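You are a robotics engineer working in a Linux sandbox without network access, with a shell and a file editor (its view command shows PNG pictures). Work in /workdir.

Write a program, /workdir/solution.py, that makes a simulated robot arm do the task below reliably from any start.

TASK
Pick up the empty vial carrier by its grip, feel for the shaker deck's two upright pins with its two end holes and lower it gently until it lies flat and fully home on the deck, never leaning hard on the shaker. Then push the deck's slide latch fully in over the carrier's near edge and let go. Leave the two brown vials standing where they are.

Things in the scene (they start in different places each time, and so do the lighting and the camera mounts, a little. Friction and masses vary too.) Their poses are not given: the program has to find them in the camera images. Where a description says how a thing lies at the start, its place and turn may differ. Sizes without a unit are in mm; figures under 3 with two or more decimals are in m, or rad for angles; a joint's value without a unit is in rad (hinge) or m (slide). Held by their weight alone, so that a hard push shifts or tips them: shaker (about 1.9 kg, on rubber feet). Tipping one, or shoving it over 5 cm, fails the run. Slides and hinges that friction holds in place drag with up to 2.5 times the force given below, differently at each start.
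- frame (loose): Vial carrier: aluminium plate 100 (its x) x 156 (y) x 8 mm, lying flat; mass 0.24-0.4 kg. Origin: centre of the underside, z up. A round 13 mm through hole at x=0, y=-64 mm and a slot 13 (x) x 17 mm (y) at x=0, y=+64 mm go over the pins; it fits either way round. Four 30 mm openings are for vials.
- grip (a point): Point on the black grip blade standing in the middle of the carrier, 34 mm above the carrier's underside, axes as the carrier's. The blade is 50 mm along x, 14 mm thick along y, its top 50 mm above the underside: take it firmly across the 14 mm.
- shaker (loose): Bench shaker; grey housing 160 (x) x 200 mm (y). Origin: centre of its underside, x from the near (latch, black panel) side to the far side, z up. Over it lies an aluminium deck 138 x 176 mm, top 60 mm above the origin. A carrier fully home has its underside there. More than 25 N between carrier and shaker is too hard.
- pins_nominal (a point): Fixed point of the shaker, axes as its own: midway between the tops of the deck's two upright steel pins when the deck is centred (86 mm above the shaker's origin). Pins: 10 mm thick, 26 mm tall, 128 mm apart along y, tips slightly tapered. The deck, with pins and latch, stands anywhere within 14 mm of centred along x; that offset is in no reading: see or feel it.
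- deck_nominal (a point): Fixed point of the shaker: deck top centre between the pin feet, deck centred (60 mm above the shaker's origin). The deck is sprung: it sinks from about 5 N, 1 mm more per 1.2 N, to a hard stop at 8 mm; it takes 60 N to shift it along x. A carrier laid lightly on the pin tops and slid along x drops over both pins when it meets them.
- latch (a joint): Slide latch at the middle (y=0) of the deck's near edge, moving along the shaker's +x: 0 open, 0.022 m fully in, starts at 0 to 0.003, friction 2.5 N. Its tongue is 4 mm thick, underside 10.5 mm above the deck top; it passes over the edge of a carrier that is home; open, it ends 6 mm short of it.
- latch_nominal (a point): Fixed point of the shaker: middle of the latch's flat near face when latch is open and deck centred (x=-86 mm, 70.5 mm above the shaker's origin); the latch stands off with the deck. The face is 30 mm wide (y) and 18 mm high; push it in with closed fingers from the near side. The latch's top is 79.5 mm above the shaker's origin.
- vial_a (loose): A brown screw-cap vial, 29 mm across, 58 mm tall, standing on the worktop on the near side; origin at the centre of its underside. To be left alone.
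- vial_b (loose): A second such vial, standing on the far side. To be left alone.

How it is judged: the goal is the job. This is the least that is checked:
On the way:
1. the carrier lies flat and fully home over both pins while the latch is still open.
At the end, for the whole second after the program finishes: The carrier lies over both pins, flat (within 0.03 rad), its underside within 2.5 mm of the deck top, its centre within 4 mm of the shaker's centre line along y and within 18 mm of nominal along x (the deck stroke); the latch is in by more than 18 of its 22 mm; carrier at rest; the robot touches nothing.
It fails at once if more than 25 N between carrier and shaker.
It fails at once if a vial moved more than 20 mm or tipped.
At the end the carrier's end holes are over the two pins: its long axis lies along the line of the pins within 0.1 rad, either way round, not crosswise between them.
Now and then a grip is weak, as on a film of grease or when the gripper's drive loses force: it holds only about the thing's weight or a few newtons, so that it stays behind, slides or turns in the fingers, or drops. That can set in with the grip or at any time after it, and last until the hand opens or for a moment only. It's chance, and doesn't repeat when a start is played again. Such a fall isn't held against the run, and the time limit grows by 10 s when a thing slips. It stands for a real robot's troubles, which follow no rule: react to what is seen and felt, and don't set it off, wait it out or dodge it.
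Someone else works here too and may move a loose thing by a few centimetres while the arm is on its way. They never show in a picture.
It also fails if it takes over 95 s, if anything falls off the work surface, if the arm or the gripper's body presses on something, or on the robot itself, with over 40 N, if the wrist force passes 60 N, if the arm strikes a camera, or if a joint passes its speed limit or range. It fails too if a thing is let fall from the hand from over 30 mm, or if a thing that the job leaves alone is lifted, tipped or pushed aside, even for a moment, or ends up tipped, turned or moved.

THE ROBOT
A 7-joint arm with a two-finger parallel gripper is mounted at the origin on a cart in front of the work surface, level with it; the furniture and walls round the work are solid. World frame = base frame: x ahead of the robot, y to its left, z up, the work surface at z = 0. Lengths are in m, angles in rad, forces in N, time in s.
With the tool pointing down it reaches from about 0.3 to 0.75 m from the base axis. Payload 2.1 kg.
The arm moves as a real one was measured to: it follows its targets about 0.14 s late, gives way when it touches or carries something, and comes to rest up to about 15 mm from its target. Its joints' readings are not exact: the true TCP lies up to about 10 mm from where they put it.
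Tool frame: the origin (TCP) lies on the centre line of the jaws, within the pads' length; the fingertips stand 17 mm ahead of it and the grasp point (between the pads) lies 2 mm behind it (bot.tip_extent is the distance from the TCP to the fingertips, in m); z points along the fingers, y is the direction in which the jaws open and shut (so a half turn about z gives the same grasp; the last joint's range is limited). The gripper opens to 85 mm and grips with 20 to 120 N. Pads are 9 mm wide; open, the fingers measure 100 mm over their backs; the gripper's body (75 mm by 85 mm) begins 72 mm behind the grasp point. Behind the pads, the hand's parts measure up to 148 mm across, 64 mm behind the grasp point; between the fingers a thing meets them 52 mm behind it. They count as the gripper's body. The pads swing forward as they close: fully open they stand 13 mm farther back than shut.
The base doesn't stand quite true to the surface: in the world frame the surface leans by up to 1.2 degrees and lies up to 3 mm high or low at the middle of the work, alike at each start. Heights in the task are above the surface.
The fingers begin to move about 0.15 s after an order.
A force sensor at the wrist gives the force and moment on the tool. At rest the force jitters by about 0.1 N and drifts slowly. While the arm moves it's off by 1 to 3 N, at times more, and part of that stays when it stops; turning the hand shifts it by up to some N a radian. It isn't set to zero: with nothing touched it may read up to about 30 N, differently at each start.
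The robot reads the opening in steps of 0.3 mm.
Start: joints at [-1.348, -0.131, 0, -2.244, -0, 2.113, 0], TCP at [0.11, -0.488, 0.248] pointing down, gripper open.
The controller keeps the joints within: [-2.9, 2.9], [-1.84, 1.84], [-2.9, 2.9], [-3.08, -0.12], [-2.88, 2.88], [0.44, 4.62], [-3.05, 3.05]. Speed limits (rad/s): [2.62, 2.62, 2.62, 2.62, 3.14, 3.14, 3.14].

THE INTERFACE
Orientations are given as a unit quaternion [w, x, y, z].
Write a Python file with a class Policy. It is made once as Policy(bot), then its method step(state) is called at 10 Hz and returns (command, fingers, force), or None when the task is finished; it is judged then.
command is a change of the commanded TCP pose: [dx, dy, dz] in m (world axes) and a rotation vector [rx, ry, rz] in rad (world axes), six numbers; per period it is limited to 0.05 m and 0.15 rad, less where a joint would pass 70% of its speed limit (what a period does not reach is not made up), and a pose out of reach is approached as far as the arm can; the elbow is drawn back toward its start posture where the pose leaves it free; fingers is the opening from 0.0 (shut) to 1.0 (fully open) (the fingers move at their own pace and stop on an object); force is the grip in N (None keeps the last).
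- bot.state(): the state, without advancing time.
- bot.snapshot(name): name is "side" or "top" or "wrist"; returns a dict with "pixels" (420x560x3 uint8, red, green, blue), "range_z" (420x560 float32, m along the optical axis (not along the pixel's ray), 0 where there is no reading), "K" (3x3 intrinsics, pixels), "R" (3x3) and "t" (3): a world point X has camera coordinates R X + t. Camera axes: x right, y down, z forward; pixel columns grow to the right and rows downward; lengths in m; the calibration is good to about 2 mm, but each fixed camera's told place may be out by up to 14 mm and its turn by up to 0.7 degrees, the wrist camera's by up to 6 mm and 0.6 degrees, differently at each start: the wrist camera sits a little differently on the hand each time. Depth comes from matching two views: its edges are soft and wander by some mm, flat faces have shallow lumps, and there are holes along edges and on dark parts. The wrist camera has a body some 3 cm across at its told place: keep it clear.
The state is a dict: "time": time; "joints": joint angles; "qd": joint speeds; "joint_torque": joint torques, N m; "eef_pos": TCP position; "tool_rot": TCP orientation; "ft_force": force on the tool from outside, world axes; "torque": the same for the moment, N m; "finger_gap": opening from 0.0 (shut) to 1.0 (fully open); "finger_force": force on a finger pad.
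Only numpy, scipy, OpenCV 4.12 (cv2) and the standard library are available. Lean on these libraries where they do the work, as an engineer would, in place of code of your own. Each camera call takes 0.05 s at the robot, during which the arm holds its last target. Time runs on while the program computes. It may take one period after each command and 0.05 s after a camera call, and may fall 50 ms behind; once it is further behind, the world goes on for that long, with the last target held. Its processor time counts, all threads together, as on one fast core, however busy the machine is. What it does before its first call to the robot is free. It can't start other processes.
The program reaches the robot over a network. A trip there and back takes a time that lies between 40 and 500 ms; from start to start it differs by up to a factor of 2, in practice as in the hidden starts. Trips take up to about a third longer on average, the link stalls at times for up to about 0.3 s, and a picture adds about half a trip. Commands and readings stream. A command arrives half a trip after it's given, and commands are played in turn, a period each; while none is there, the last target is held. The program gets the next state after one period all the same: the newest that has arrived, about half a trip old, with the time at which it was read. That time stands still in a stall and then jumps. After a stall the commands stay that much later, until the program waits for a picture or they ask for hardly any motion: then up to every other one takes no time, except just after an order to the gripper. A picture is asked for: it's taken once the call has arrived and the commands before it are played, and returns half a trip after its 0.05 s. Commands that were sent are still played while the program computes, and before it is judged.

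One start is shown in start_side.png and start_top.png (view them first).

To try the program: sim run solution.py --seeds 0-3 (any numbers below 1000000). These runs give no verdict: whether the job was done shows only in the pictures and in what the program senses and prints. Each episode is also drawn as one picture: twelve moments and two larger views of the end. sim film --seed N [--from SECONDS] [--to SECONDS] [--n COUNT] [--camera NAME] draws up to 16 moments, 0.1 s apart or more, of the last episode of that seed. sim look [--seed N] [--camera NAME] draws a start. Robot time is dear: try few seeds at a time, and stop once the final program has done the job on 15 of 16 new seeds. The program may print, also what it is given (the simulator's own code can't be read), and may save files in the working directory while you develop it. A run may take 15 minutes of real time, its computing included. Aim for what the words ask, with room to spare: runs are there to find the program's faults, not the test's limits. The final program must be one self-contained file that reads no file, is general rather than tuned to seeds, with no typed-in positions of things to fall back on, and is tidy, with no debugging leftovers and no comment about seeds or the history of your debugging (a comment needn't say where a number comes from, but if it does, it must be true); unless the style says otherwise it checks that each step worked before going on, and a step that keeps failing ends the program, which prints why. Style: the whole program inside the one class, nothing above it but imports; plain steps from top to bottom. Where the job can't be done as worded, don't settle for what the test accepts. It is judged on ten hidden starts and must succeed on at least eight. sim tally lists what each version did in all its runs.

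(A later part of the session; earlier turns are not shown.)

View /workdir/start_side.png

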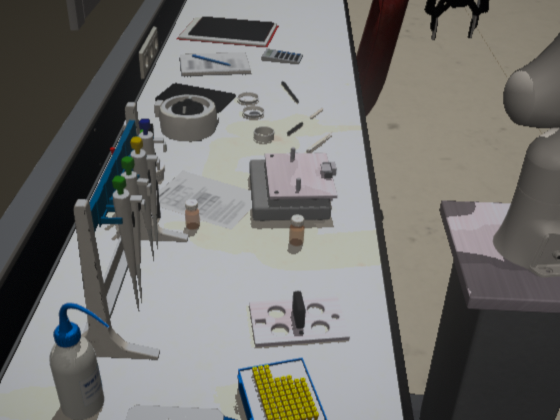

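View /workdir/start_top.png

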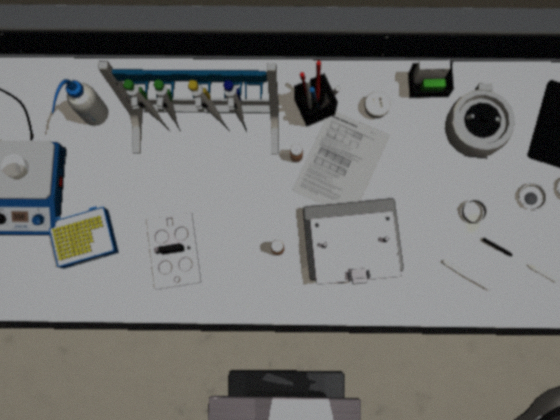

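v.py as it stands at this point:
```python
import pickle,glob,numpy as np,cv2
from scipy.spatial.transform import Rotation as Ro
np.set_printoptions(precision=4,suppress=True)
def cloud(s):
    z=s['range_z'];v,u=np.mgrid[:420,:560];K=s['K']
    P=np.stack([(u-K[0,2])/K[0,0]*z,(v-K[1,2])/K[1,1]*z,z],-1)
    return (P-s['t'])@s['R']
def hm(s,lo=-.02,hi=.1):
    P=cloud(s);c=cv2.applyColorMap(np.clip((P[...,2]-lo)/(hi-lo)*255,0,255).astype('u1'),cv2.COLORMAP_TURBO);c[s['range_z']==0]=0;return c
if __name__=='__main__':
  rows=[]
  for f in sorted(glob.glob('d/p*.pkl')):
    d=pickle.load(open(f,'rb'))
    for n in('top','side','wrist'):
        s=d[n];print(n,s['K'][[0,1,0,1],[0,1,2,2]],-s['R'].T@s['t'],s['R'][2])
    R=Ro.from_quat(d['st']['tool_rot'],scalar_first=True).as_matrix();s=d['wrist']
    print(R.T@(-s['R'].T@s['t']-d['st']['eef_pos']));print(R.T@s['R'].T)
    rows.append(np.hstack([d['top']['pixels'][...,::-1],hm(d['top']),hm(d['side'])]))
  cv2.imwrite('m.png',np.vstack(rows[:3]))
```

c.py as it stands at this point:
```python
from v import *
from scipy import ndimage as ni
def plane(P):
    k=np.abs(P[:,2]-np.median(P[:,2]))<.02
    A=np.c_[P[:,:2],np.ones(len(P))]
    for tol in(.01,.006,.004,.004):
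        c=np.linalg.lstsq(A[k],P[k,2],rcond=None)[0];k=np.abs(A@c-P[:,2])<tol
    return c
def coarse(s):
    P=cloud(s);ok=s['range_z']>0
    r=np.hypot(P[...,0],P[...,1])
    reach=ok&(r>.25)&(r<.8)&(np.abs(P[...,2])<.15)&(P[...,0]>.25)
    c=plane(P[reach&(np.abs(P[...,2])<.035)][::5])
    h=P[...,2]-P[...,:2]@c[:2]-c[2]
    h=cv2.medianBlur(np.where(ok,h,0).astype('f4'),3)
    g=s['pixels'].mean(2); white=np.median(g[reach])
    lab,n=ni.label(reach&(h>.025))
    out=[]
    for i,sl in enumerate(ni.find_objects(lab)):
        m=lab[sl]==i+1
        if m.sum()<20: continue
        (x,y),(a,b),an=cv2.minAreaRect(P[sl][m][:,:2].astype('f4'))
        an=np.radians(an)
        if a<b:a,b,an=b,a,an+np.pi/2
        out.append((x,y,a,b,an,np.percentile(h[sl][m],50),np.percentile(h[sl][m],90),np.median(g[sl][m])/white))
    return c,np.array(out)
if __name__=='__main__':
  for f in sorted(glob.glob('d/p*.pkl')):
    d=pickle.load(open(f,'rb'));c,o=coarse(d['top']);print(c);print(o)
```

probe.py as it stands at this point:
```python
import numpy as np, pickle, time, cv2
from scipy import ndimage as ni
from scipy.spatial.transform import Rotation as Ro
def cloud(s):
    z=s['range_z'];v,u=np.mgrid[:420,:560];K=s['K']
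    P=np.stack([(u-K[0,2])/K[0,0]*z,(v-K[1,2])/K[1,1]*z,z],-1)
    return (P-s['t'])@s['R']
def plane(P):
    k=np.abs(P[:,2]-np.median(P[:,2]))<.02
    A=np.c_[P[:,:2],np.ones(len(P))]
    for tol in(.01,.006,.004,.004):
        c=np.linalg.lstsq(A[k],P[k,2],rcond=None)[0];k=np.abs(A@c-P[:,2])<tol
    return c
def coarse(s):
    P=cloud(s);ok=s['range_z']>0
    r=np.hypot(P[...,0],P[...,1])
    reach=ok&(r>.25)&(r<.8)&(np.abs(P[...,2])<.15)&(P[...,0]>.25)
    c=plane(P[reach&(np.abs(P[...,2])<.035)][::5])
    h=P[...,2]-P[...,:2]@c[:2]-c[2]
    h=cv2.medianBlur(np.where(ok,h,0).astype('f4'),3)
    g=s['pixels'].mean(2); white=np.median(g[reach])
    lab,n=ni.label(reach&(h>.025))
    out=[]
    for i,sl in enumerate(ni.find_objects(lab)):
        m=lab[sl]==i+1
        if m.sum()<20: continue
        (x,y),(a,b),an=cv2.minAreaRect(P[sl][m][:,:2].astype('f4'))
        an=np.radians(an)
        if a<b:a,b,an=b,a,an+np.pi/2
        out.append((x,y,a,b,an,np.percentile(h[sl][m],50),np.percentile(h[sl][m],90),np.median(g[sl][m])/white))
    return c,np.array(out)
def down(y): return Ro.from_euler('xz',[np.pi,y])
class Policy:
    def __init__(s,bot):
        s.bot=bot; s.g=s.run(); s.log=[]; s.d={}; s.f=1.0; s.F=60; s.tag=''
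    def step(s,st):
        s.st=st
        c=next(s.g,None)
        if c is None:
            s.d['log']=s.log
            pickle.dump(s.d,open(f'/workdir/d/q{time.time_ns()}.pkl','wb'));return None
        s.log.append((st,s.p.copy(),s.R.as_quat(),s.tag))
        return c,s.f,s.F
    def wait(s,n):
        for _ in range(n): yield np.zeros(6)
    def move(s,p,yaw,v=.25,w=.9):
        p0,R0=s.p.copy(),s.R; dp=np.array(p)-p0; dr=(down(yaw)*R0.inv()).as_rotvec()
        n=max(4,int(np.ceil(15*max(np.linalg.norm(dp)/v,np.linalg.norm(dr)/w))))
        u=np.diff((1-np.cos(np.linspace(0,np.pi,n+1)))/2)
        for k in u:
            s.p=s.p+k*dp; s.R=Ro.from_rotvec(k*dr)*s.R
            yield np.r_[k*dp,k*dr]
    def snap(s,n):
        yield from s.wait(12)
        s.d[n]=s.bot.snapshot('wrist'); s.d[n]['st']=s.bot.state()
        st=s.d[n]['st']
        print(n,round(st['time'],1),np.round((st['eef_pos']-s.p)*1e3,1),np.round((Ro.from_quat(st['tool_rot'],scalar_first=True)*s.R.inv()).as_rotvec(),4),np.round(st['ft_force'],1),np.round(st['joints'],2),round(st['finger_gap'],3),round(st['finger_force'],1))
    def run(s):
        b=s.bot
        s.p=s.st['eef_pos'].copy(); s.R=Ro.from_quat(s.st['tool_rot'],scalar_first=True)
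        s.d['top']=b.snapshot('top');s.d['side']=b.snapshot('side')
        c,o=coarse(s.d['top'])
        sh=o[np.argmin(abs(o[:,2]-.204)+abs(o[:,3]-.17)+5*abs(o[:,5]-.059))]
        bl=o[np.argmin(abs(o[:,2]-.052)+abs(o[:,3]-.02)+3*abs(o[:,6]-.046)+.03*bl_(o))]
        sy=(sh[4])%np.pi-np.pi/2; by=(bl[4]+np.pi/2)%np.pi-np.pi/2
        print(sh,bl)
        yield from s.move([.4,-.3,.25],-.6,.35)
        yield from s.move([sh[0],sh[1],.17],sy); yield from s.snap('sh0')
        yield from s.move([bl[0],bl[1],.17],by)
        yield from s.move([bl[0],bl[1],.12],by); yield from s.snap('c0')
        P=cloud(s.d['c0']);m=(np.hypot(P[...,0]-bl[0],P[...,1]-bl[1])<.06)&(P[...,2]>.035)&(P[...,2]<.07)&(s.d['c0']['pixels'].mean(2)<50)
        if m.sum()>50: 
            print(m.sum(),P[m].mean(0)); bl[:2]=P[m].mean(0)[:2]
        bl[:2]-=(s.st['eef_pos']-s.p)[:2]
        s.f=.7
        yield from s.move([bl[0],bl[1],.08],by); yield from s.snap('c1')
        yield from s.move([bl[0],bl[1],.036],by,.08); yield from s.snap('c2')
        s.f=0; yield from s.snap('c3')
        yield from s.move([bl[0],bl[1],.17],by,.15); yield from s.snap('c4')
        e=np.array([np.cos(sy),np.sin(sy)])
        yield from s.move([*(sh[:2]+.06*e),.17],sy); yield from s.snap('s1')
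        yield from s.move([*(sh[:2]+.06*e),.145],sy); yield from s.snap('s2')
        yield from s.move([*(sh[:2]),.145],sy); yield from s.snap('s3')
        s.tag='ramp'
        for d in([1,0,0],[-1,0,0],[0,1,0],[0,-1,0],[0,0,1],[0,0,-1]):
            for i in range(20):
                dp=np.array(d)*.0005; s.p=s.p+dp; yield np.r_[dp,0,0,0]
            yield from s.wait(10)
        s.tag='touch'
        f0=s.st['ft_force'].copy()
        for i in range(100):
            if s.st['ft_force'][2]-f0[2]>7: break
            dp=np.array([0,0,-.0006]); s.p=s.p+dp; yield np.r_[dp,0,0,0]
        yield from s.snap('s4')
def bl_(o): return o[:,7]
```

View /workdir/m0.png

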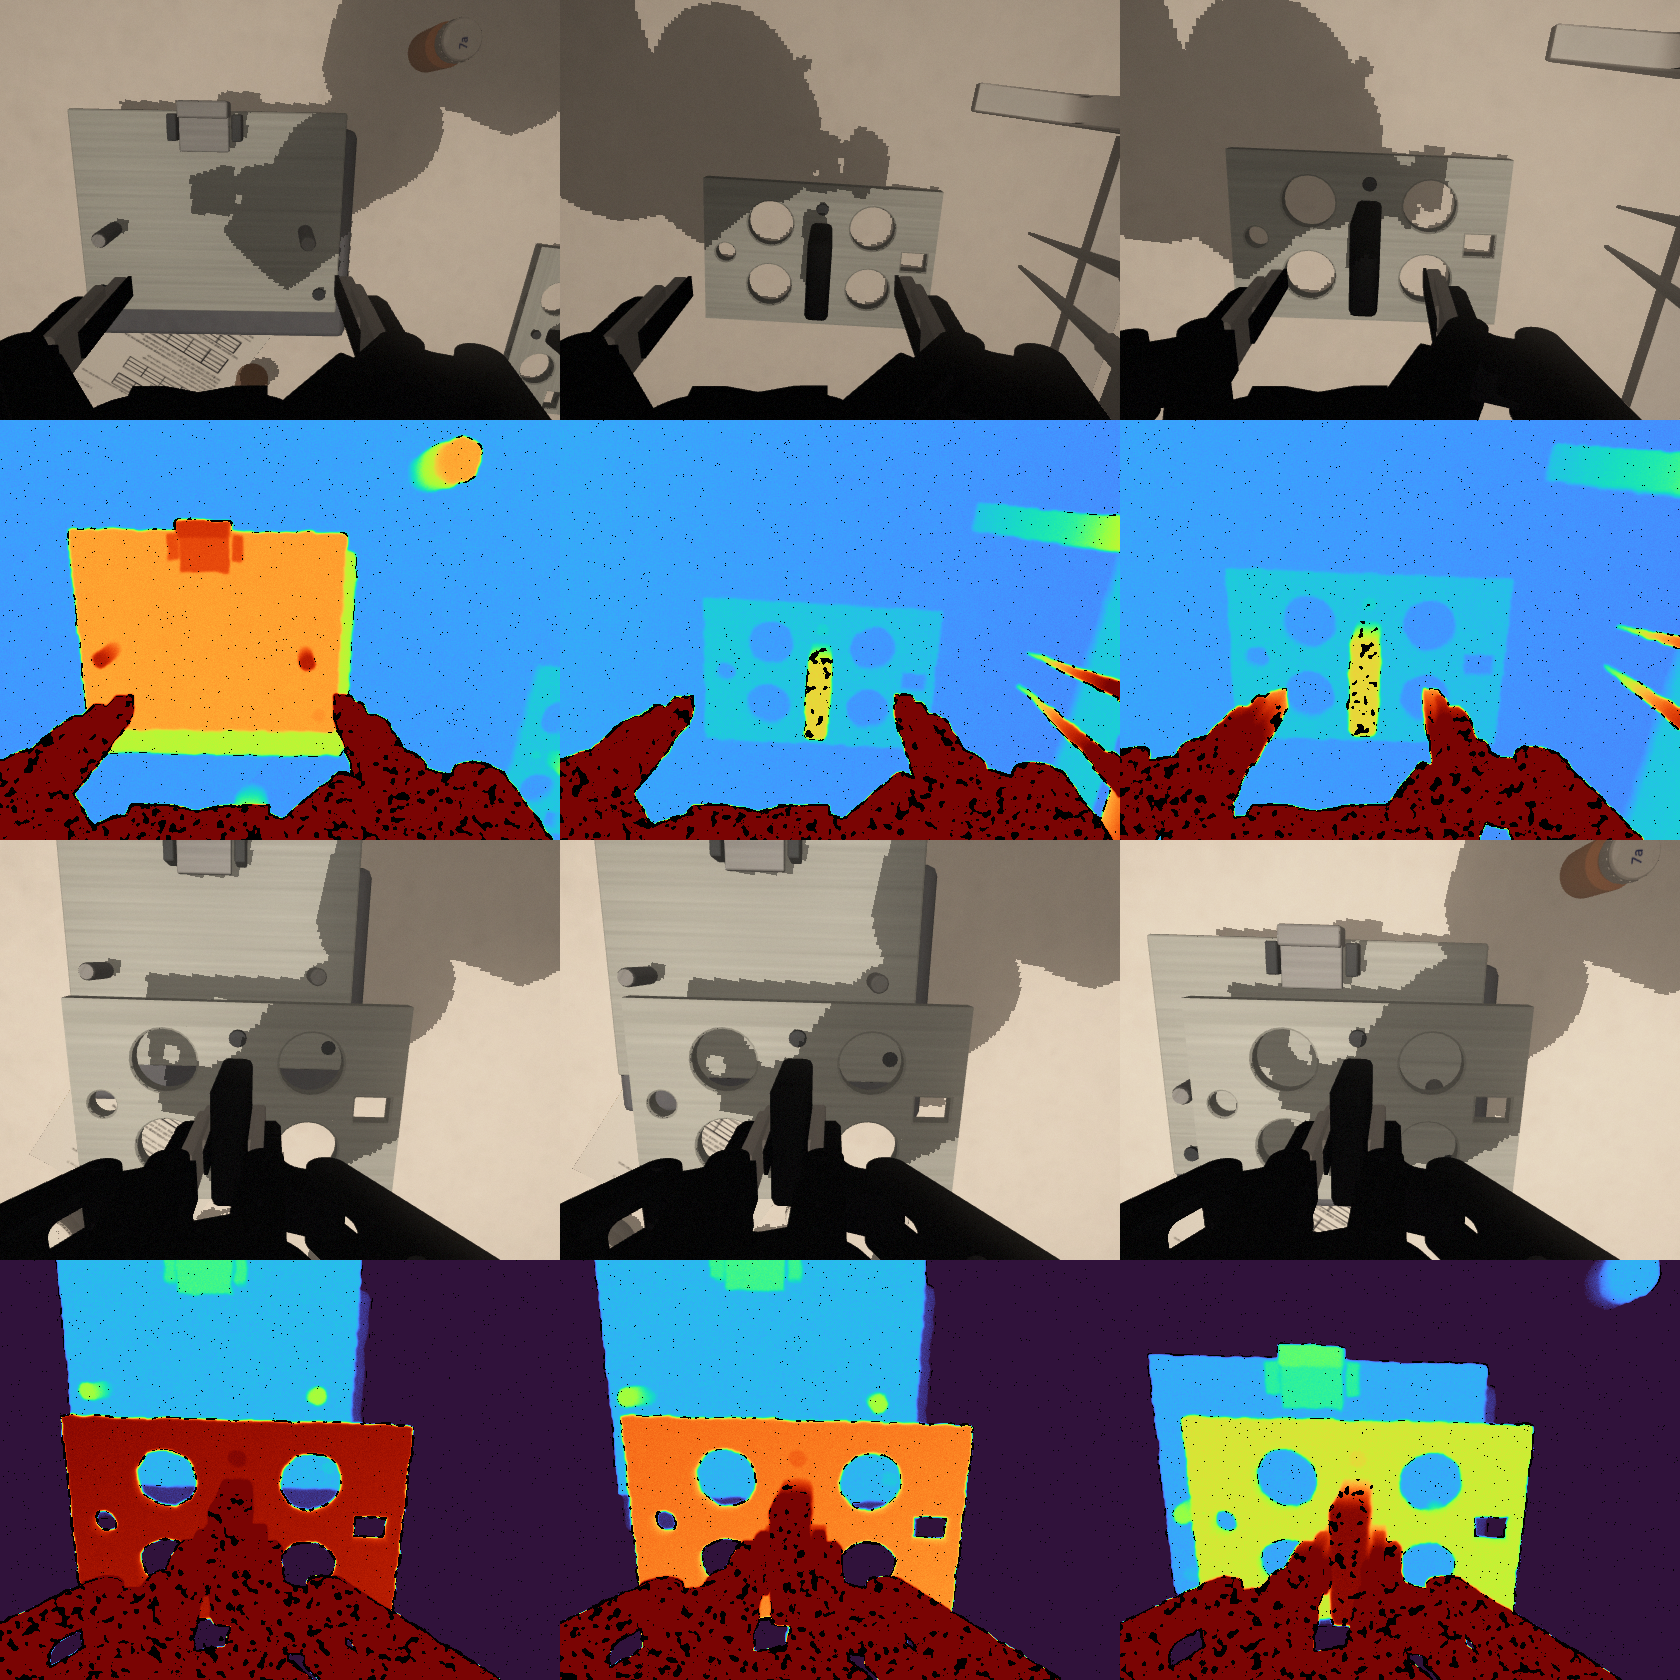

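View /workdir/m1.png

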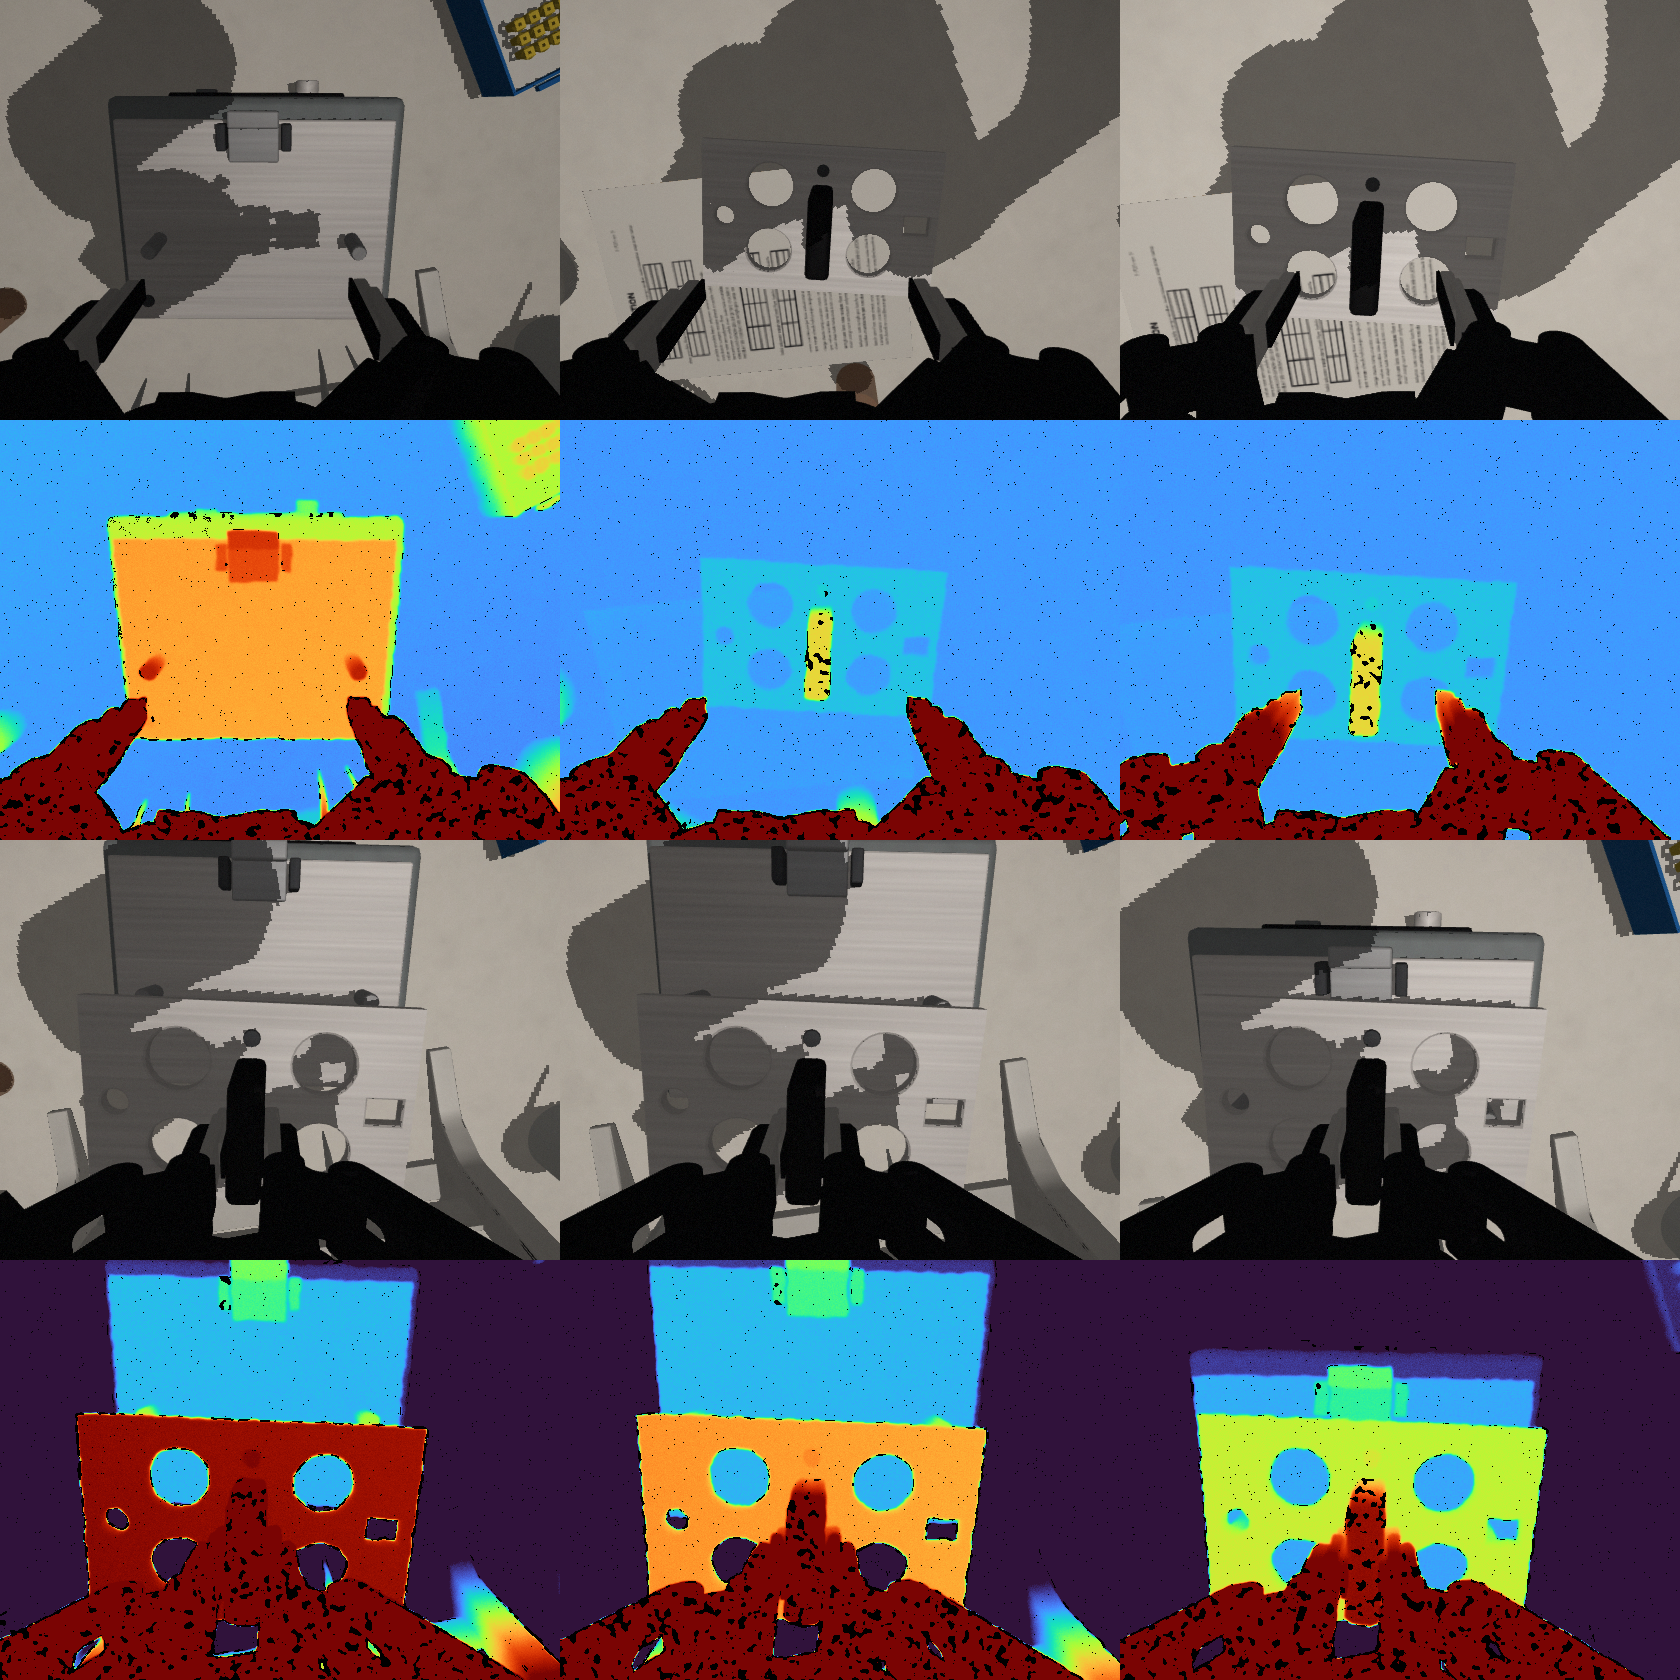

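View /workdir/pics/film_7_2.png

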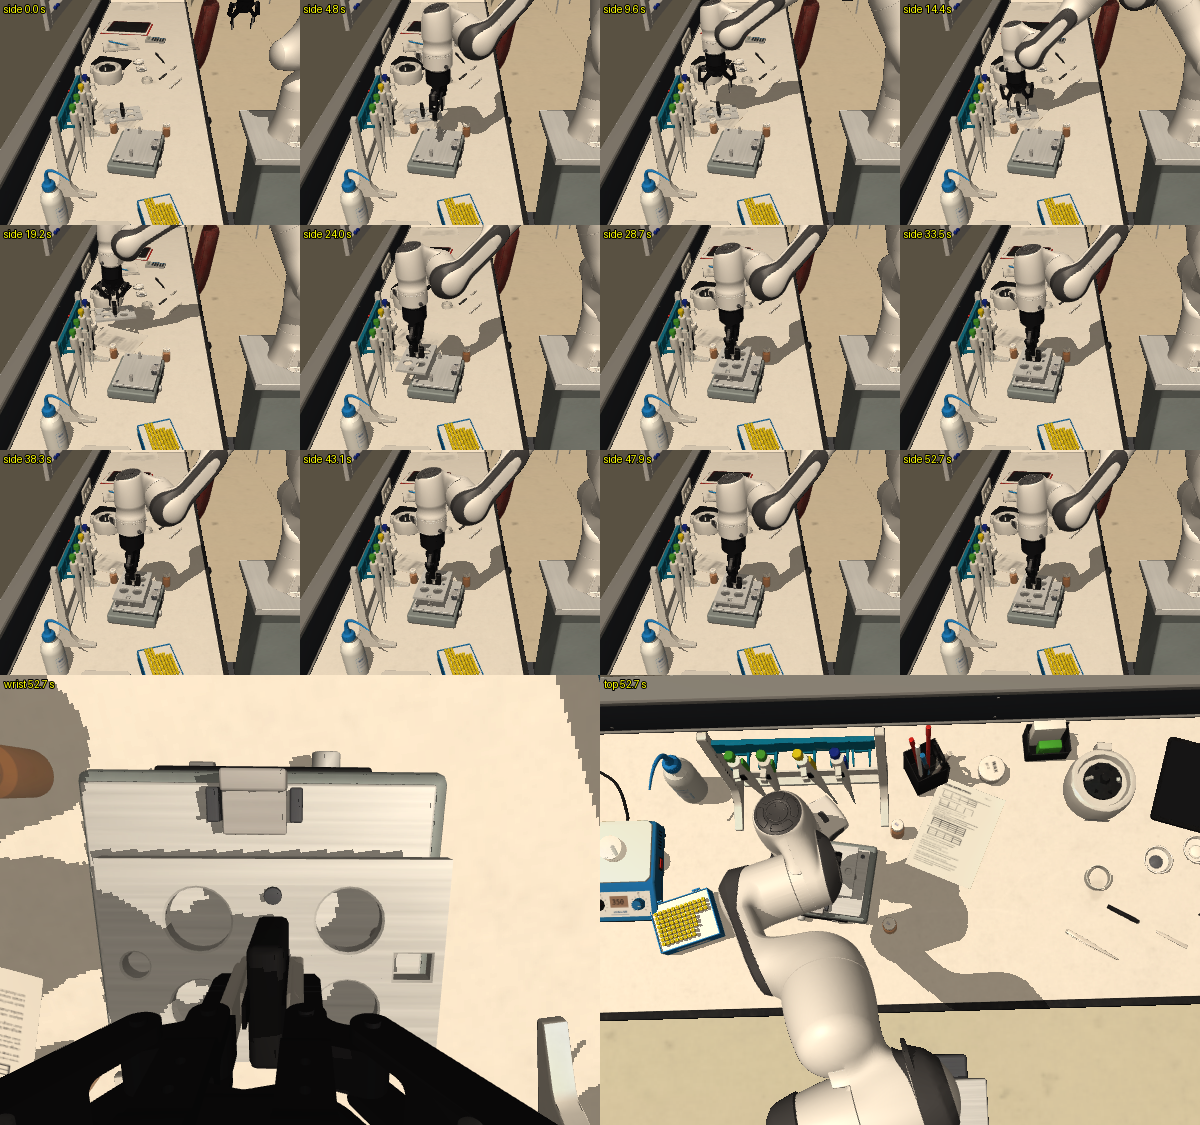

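```bash
cd /workdir; python3 - <<'E'
s=open('probe.py').read()
a=s.index("        s.d['top']=b.snap"); 
s=s[:a]+'''        yield from s.move([.4,-.3,.25],-.6,.35)
        yield from s.move([.55,.1,.22],0,.35)
        rng=np.random.default_rng(1)
        for amp in(0,.5,1,1.6):
          for k in range(3):
            goal=np.array([.55,.1+.06*(-1)**k,.2])+rng.uniform(-.02,.02,3); yaw=rng.uniform(-.2,.2)
            yield from s.move(goal,yaw); yield from s.wait(2)
            D=amp*np.array([0,.004,.006,0,.01,.02]); prev=np.zeros(6); E=[];Fs=[]
            for i in range(36):
                e=np.r_[goal-s.st['eef_pos'],(down(yaw)*Ro.from_quat(s.st['tool_rot'],scalar_first=True).inv()).as_rotvec()]
                E.append(e);Fs.append(s.st['ft_force'])
                d=D*(-1)**i*(i<30); c=.15*e*(i<30)
                s.p=s.p+c[:3]; s.R=Ro.from_rotvec(c[3:])*s.R
                yield c+d-prev; prev=d
            E=np.array(E)*1e3
            np.set_printoptions(precision=1,suppress=True,linewidth=200)
            print(amp,E[0],E[10:12].mean(0),E[20:22].mean(0),E[28:30].mean(0),E[-1],'vib',np.abs(np.diff(E[20:30],axis=0)).mean(0),np.std(Fs[20:30],0))
'''
s=s.replace("/d/q{","/d/r{")
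open('probe3.py','w').write(s)
E
sim run probe3.py --seeds 4
```

```text
seed 4: ran (58.74 s)
  peaks (forces smoothed over 0.04 s; joint_speed as a share of its limit): {'wrist_N': 1.52, 'joint_speed': 0.25}
  printed:
    0 [  7.8  34.3 -15.3  -7.   -3.2  74.6] [-0.3 -2.6  1.3  1.3  1.5  0.7] [-3.6  2.9  1.7 16.6  6.7 -3.6] [-2.1 -0.4  2.6  1.4 -0.8 -1.9] [-1.9 -1.3  2.8 -2.7 -2.4  0.4] vib [0.2 0.4 0.1 1.9 0.9 0.5] [0.2 0.2 0.2]
    0 [-13.6 -14.8   8.9  16.8  -0.2 -24.1] [-0.3  0.9  0.6  2.8 -0.9  8.7] [ 2.3 -0.5 -1.3 -2.6 -0.  -1.2] [ 2.3 -0.3 -1.3 -2.7  0.  -0.9] [ 2.3 -0.3 -1.3 -2.8 -0.1 -0.8] vib [0.  0.  0.  0.  0.  0.1] [0.1 0.  0.1]
    0 [  9.    4.1   0.5  -9.9  -0.2 -10.2] [-1.   0.3  0.1 -6.7  2.4 -0. ] [-0.3 -0.1  0.1  0.4 -0.3  0.4] [-0.4  0.1  0.1  1.5 -0.1  0.6] [-0.4  0.2  0.1  2.1  0.   0.6] vib [0.  0.  0.  0.1 0.  0. ] [0.1 0.1 0.1]
    0.5 [ -3.3   9.1  -6.1   2.9  -5.6 -18. ] [-1.8 -0.3  2.7  0.5  0.1  1.7] [-1.7 -0.6  2.8  0.7  1.   4. ] [-1.8 -0.5  0.3  0.5  3.9  4.1] [-1.1 -0.1 -0.4  1.3  2.7  4.4] vib [0.1 0.2 0.3 0.1 0.5 0.3] [0.1 0.2 0.2]
    0.5 [ -7.4  -1.6   5.8  15.2 -14.6   7. ] [-0.7 -0.   0.4  4.2  1.5 -0.4] [ 1.3 -0.1 -0.  -2.1  2.5 -2.5] [ 1.4 -0.2 -0.  -2.7  2.5 -2.7] [ 1.4  0.  -0.  -2.9  2.4 -2.2] vib [0.  0.1 0.  0.1 0.1 0.2] [0.2 0.2 0.2]
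    0.5 [  8.3   1.4   1.  -14.3   7.4  36.2] [-0.   1.2 -0.  -2.3 -1.6 -2.3] [-0.8  0.1 -0.1  1.2 -2.7 -6. ] [-1.1  0.4  0.1  2.8 -2.5 -5.8] [-1.3  0.7  0.1  3.6 -2.  -5.3] vib [0.1 0.2 0.  0.2 0.1 0.3] [0.2 0.2 0.2]
    1 [  5.9   5.7   1.4   3.8   2.8 -60.7] [-0.8  1.3  0.3  5.2  0.7 11.5] [-2.  -0.9  0.3  2.7 -0.5  8.5] [-2.  -0.8  1.1  0.7 -0.8  1.1] [-1.7 -0.2  1.9 -0.2 -1.7 -4.6] vib [0.1 0.1 0.1 0.2 0.3 1. ] [0.3 0.2 0.2]
    1 [-10.2  -1.8   5.5   9.3 -15.6   9.3] [-0.9 -0.1  1.3  3.1  3.2 -3.8] [ 3.1  0.6 -1.4  1.8  2.2 -6.3] [ 2.9  1.3 -1.3  0.5  3.2 -2.5] [ 2.3  1.2 -1.8 -0.9  3.7  1.1] vib [0.1 0.4 0.1 0.2 0.6 0.6] [0.2 0.4 0.2]
    1 [ 13.1  37.7  -0.7  -9.4  11.5 124.1] [ -1.5  -3.3   0.3  -3.   -6.  -20.7] [-4.1  0.   0.5  1.6 -2.9 -8.2] [-2.9 -0.8  3.   2.7 -1.3  3.6] [-2.4  0.3  3.1  3.2  0.6  7.5] vib [0.1 0.3 0.3 0.2 0.6 1.5] [0.3 0.3 0.3]
    1.6 [ -14.4   -2.2    4.     9.4  -12.3 -106.5] [ 0.8  1.6  1.6  5.2  4.8 23.7] [ 2.9  0.6 -1.3 -0.9  3.1  1.4] [ 2.   1.  -2.1 -2.3  3.7 -0.9] [ 1.8  1.2 -0.8 -2.   3.1  1.2] vib [0.6 0.3 0.4 0.6 2.  1.7] [0.4 0.2 0.6]
    1.6 [ 4.8 -7.8  3.4  4.6  6.5 19.5] [ -0.5   1.5   0.2   6.1  -2.5 -10. ] [-2.4  0.2  1.1  2.  -1.5 -1.1] [-1.9 -0.4  2.1 -0.7 -1.9  2.2] [-2.   0.4  3.3 -1.6  1.   4.7] vib [0.1 1.  0.7 0.3 1.3 2.8] [0.2 0.9 0.4]
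    1.6 [  7.7   5.1  -0.1 -16.    6.4  27.6] [-1.7  1.   0.2 -2.  -4.7 -5. ] [-2.5 -0.5  1.6  2.2 -1.8 -0.7] [-2.5 -0.   2.7  3.2  0.4  1.9] [-2.1  0.8  2.7  3.9  2.2  2.4] vib [0.2 0.7 0.6 0.3 0.8 1.9] [0.2 0.9 0.6]
seed 4 drawn, picture: /workdir/pics/film_8_4.png
1 run
```

```bash
cd /workdir; cat > t1.py <<'E'
from v import *
from scipy import ndimage as ni
from scipy.optimize import least_squares
import time
def fill(s):
    z=s['range_z']; i=ni.distance_transform_edt(z==0,return_distances=False,return_indices=True)
    return dict(s,range_z=cv2.medianBlur(z[tuple(i)],3))
def tool(st): return st['eef_pos'],Ro.from_quat(st['tool_rot'],scalar_first=True).as_matrix()
ims=[]
for f in sorted(glob.glob('d/q*.pkl'))+sorted(glob.glob('d/p*.pkl')):
    d=pickle.load(open(f,'rb'))
    for n in ('sh0','c0','wrist'):
        if n not in d: continue
        s=d[n];p,R=tool(s.get('st',d.get('st')));L=(cloud(s)-p)@R
        dark=s['pixels'].max(2)
        m=(s['range_z']>0)&(abs(L[...,0])<.025)&(L[...,2]<.02)&(L[...,2]>-.03)
        m=ni.binary_erosion(ni.binary_closing(m),iterations=1)&m
        o=[]
        im=np.zeros((300,1000,3),'u1')
        for k,sg in enumerate((1,-1)):
            Q=L[m&(L[...,1]*sg>.025)&(L[...,1]*sg<.07)]*1e3
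            o.append(np.r_[np.percentile(Q[:,0],[10,50]),np.percentile(sg*Q[:,1],[10,50])*sg,np.percentile(Q[:,2],[50,97])])
            for q in Q:
                cv2.circle(im,(int(100+250*k+q[0]*4),int(150+q[2]*4)),1,(255,255,255)); cv2.circle(im,(int(750+q[1]*4),int(150+q[2]*4)),1,(255,255,255))
        print(n,np.round(o[0],1),np.round(o[1],1))
        if n=='sh0': ims.append(im)
cv2.imwrite('m.png',np.vstack(ims))
d=pickle.load(open(sorted(glob.glob('d/p*.pkl'))[0],'rb'));s=d['wrist']
z=cv2.applyColorMap(np.clip((s['range_z']-.1)/.1*255,0,255).astype('u1'),cv2.COLORMAP_TURBO)
cv2.imwrite('m1.png',cv2.resize(np.vstack([np.clip(s['pixels'][250:380,20:420,::-1]*2.,0,255).astype('u1'),z[250:380,20:420]]),None,fx=4,fy=4,interpolation=0))
E
python3 t1.py
```

View /workdir/m.png

View /workdir/m1.png

```text
sh0 [ -6.5  -2.6  44.9  46.5 -19.4  -0.6] [ -7.5  -3.3 -40.  -42.5 -20.4  -1.2]
c0 [ -6.5  -2.7  45.1  47.2 -21.1  -1.4] [ -7.7  -3.4 -39.9 -42.3 -20.9  -1.3]
sh0 [ -5.1  -1.5  39.3  40.9 -19.4  -1.9] [ -6.   -2.2 -45.7 -47.8 -19.6  -1. ]
c0 [ -5.2  -1.4  39.2  41.  -20.2  -1.7] [ -6.1  -1.9 -46.  -48.4 -20.2  -1.6]
sh0 [ -4.7  -0.7  40.6  42.3 -18.6   1. ] [ -4.7  -0.7 -44.8 -47.6 -18.5   0.2]
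c0 [ -4.5  -0.5  40.6  42.2 -18.8   1.5] [ -4.6  -0.3 -44.7 -47.6 -20.5   1.3]
wrist [ -9.1  -4.8  41.1  42.8 -19.3  -2.8] [ -9.6  -5.6 -43.8 -46.3 -20.4  -2.8]
wrist [ -6.1  -2.5  44.9  46.1 -19.5  -2.5] [ -7.5  -3.1 -39.8 -42.2 -20.1  -1.7]
wrist [ -4.8  -0.7  40.6  42.5 -19.5   0.1] [ -4.7  -0.7 -44.8 -47.7 -20.5   0.5]
wrist [ -5.3  -1.5  39.3  40.7 -20.   -2.4] [ -6.   -2.1 -45.7 -48.  -19.5  -2.5]
```

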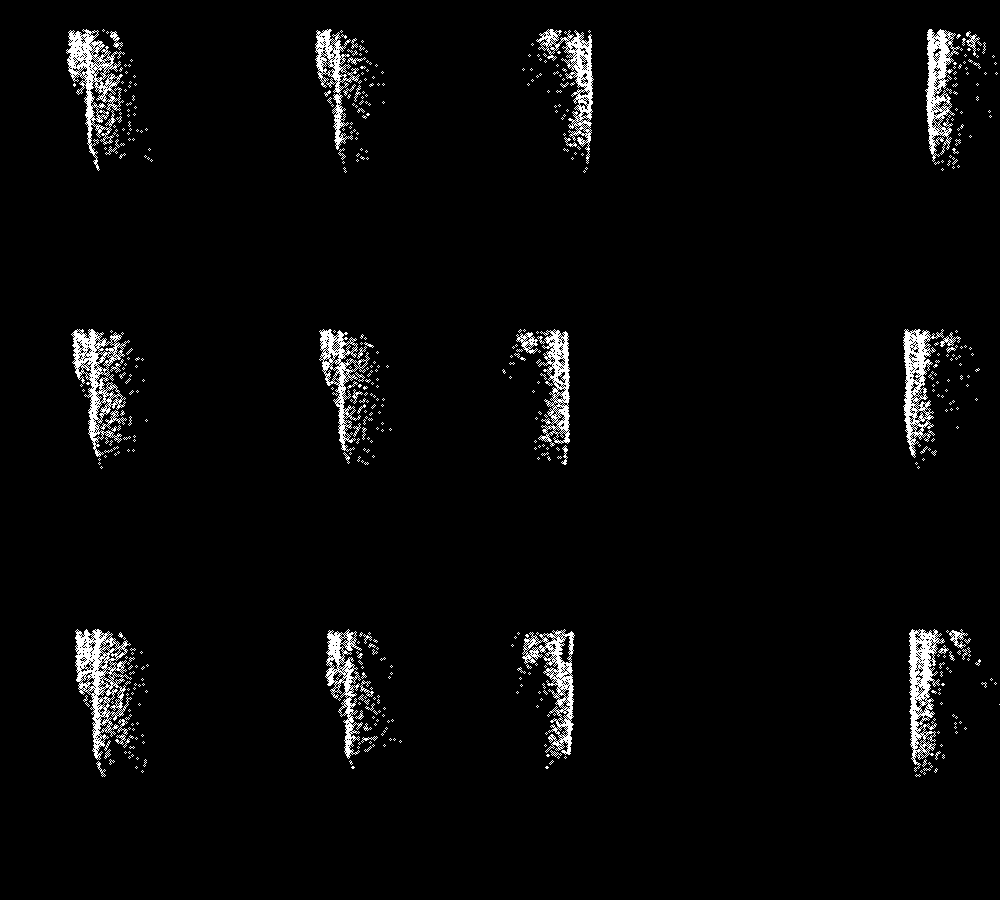

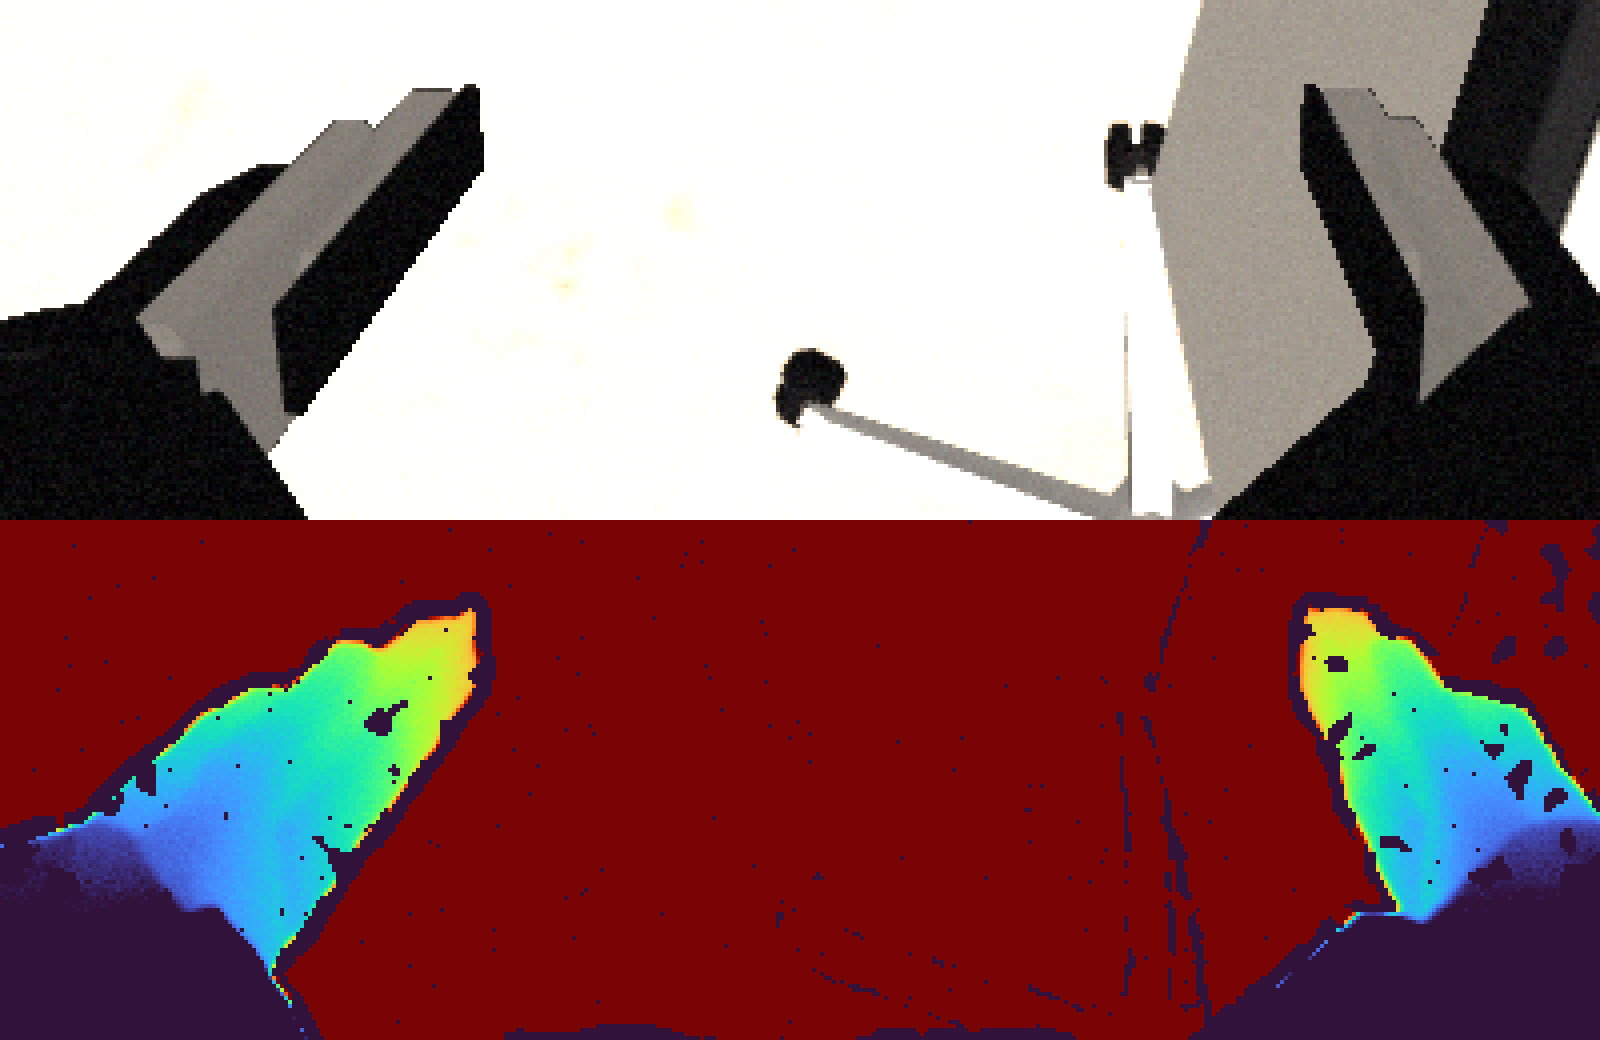

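```bash
cd /workdir; cat > percept.py <<'E'
import cv2
import numpy as np
from scipy import ndimage
from scipy.optimize import least_squares
from scipy.spatial.transform import RigidTransform, Rotation


class Policy:
    CARRIER_HALF = np.array([0.050, 0.078])
    DECK_HALF = np.array([0.069, 0.088])
    PLATE = 0.008

    @staticmethod
    def pose(x=0.0, y=0.0, z=0.0, yaw=0.0):
        return RigidTransform.from_components([x, y, z], Rotation.from_euler("z", yaw))

    def unpack(self, shot):
        depth = shot["range_z"]
        nearest = ndimage.distance_transform_edt(depth == 0, return_distances=False, return_indices=True)
        depth = cv2.medianBlur(depth[tuple(nearest)], 3)
        rows, cols = np.indices(depth.shape)
        rays = np.dstack([cols, rows, np.ones_like(depth)]) @ np.linalg.inv(shot["K"]).T @ shot["R"]
        eye = -shot["R"].T @ shot["t"]
        return {"eye": eye, "points": eye + rays * depth[..., None], "grey": shot["pixels"].mean(axis=2)}

    @staticmethod
    def in_frame(frame, points):
        return (points - frame.translation) @ frame.rotation.as_matrix()

    def fit_plane(self, frame, points, tolerance):
        local = self.in_frame(frame, points[::1 + len(points) // 4000])
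        terms = np.c_[local[:, :2], np.ones(len(local))]
        picks = np.random.default_rng(0).integers(len(local), size=(150, 3))
        trials = (np.linalg.pinv(terms[picks]) @ local[picks, 2:])[..., 0]
        plane = trials[(np.abs(terms @ trials.T - local[:, 2:]) < tolerance).sum(axis=0).argmax()]
        for _ in range(3):
            near = np.abs(terms @ plane - local[:, 2]) < tolerance
            plane = np.linalg.lstsq(terms[near], local[near, 2], rcond=None)[0]
        tilt = Rotation.align_vectors([-plane[0], -plane[1], 1], [0, 0, 1])[0]
        return frame * RigidTransform.from_components([0, 0, plane[2]], tilt)

    def fit_plate(self, view, guess, half, shift, turn, band):
        local = self.in_frame(guess, view["points"])
        inside = (np.abs(local) < [*half, band]).all(axis=2)
        if inside.sum() < 1500:
            return None
        face = self.fit_plane(guess, view["points"][inside], 0.0012)
        local, eye = self.in_frame(face, view["points"]), self.in_frame(face, view["eye"])
        height = local[..., 2].astype(np.float32)
        window = np.ones((7, 7), np.uint8)
        top, foot = cv2.dilate(height, window), cv2.erode(height, window)
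        upper = height > (top + foot) / 2
        rim = (ndimage.binary_dilation(upper) & ~ndimage.binary_erosion(upper)
               & (np.abs(top) < 0.002) & (foot < -0.005))
        rim = local[rim]
        rim = (eye + (rim - eye) * eye[2] / (eye[2] - rim[:, 2:]))[:, :2]
        rim = rim[(np.abs(rim) < half + shift + 0.02).all(axis=1)]
        if len(rim) < 300:
            return None

        def outside(x, y, yaw, points):
            dx, dy = points[:, 0] - x, points[:, 1] - y
            along = np.abs(dx * np.cos(yaw) + dy * np.sin(yaw)) - half[0]
            across = np.abs(dy * np.cos(yaw) - dx * np.sin(yaw)) - half[1]
            return np.maximum(along, across), along > across

        shifts = np.arange(-shift, shift + 0.001, 0.004)
        grid = np.array(np.meshgrid(shifts, shifts, np.arange(-turn, turn + 0.01, 0.05))).reshape(3, -1, 1)
        misfit = np.abs(outside(*grid, rim[::1 + len(rim) // 200])[0])
        fit = grid[:, np.minimum(misfit, 0.005).sum(axis=1).argmin(), 0]
        for reach in (0.006, 0.002):
            near = rim[np.abs(outside(*fit, rim)[0]) < reach]
            fit = least_squares(lambda f: outside(*f, near)[0], fit, loss="soft_l1", f_scale=0.0007,
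                                x_scale=[1, 1, 15]).x
        misfit, long_side = outside(*fit, rim)
        on_edge = np.abs(misfit) < 0.002
        q=self.in_frame(self.pose(fit[0], fit[1], 0, fit[2]),np.c_[rim,0*rim[:,0]])
        self.dbg=[(int(m.sum()),round(float(np.mean(misfit[m])*1e3),2),round(float(np.std(misfit[m])*1e3),2)) for m in (on_edge&long_side&(q[:,0]<0),on_edge&long_side&(q[:,0]>0),on_edge&~long_side&(q[:,1]<0),on_edge&~long_side&(q[:,1]>0)) if m.any()]
        if (on_edge & long_side).sum() < 200 or (on_edge & ~long_side).sum() < 50:
            return None
        return face * self.pose(fit[0], fit[1], 0, fit[2])
E
cat > t2.py <<'E'
from v import *
from percept import *
import c as C,time
P=Policy()
def tool(st): return RigidTransform.from_components(st['eef_pos'],Rotation.from_quat(st['tool_rot'],scalar_first=True))
flip=RigidTransform.from_rotation(Rotation.from_euler('x',np.pi))
def sh(T): return np.r_[T.translation*1e3,T.rotation.as_euler('xyz')*1e3].round(1)
def rect(v,T,s,name):
    g=np.arange(-.1,.1,.00025);X,Y=np.meshgrid(g,g,indexing='ij')
    W=T.apply(np.c_[X.ravel(),Y.ravel(),0*X.ravel()]);c=(W@s['R'].T+s['t'])@s['K'].T;uv=(c[:,:2]/c[:,2:]).reshape(800,800,2).astype('f4')
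    return cv2.remap(s['pixels'][...,::-1].copy(),uv[...,0],uv[...,1],cv2.INTER_CUBIC)
def px(x,y): return (int(round((y+.1)/.00025)),int(round((x+.1)/.00025)))
ims=[]
for f in sorted(glob.glob('d/q*.pkl')):
    d=pickle.load(open(f,'rb'));row=[]
    o=C.coarse(d['top'])[1];s=o[np.argmin(abs(o[:,2]-.204)+abs(o[:,3]-.17)+5*abs(o[:,5]-.059))]
    g=P.pose(s[0],s[1],.062,s[4]%np.pi-np.pi/2)
    for n in('sh0','s1','s2','s3','s4'):
        t=time.process_time();v=P.unpack(d[n]);T=P.fit_plate(v,g,P.DECK_HALF,.048,.2,.012);t=time.process_time()-t
        print(n,T and sh(T),P.dbg,round(t,2))
        if T is None: continue
        L=P.in_frame(T,v['points'])
        if n=='sh0':
            g=T
            im=rect(v,T*P.pose(z=.026),d[n],n)
            for y in(-.064,.064): cv2.circle(im,px(0,y),20,(0,0,255))
            row.append(im[250:550])
        for y in(-.064,.064):
            m=(np.hypot(L[...,0],L[...,1]-y)<.009)&(L[...,2]>.022)&(L[...,2]<.03)
            if m.sum()>20: print('    pin',m.sum(),(L[m].mean(0)*1e3).round(1))
    for n in('c4','s1','s3','s4'):
        v=P.unpack(d[n]);H=tool(d[n]['st'])*flip
        T=P.fit_plate(v,H*P.pose(z=-.024),P.CARRIER_HALF,.016,.1,.015);print('car',n,sh(H.inv()*T),P.dbg)
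        if n=='s1':
            im=rect(v,T,d[n],n);cv2.circle(im,px(0,-.064),26,(0,0,255));cv2.circle(im,px(0,.064),26,(0,0,255));cv2.rectangle(im,px(-.05,-.078),px(.05,.078),(0,0,255));row.append(im[180:480])
    ims.append(np.hstack(row))
    g=tool(d['c2']['st'])*flip*P.pose(z=-.024)
    for n in('c0','c1','c2','c3'):
        T=P.fit_plate(P.unpack(d[n]),g,P.CARRIER_HALF,.016,.1,.015);print('bench',n,T and sh(T),P.dbg)
cv2.imwrite('m.png',np.vstack(ims))
E
python3 t2.py
```

View /workdir/m.png

```text
Traceback (most recent call last):
  File "/workdir/t2.py", line 20, in <module>
    print(n,T and sh(T),P.dbg,round(t,2))
            ^^^^^^^^^^^
  File "scipy/spatial/transform/_rigid_transform.pyx", line 1360, in scipy.spatial.transform._rigid_transform.RigidTransform.__len__
TypeError: Single transform has no len().
```

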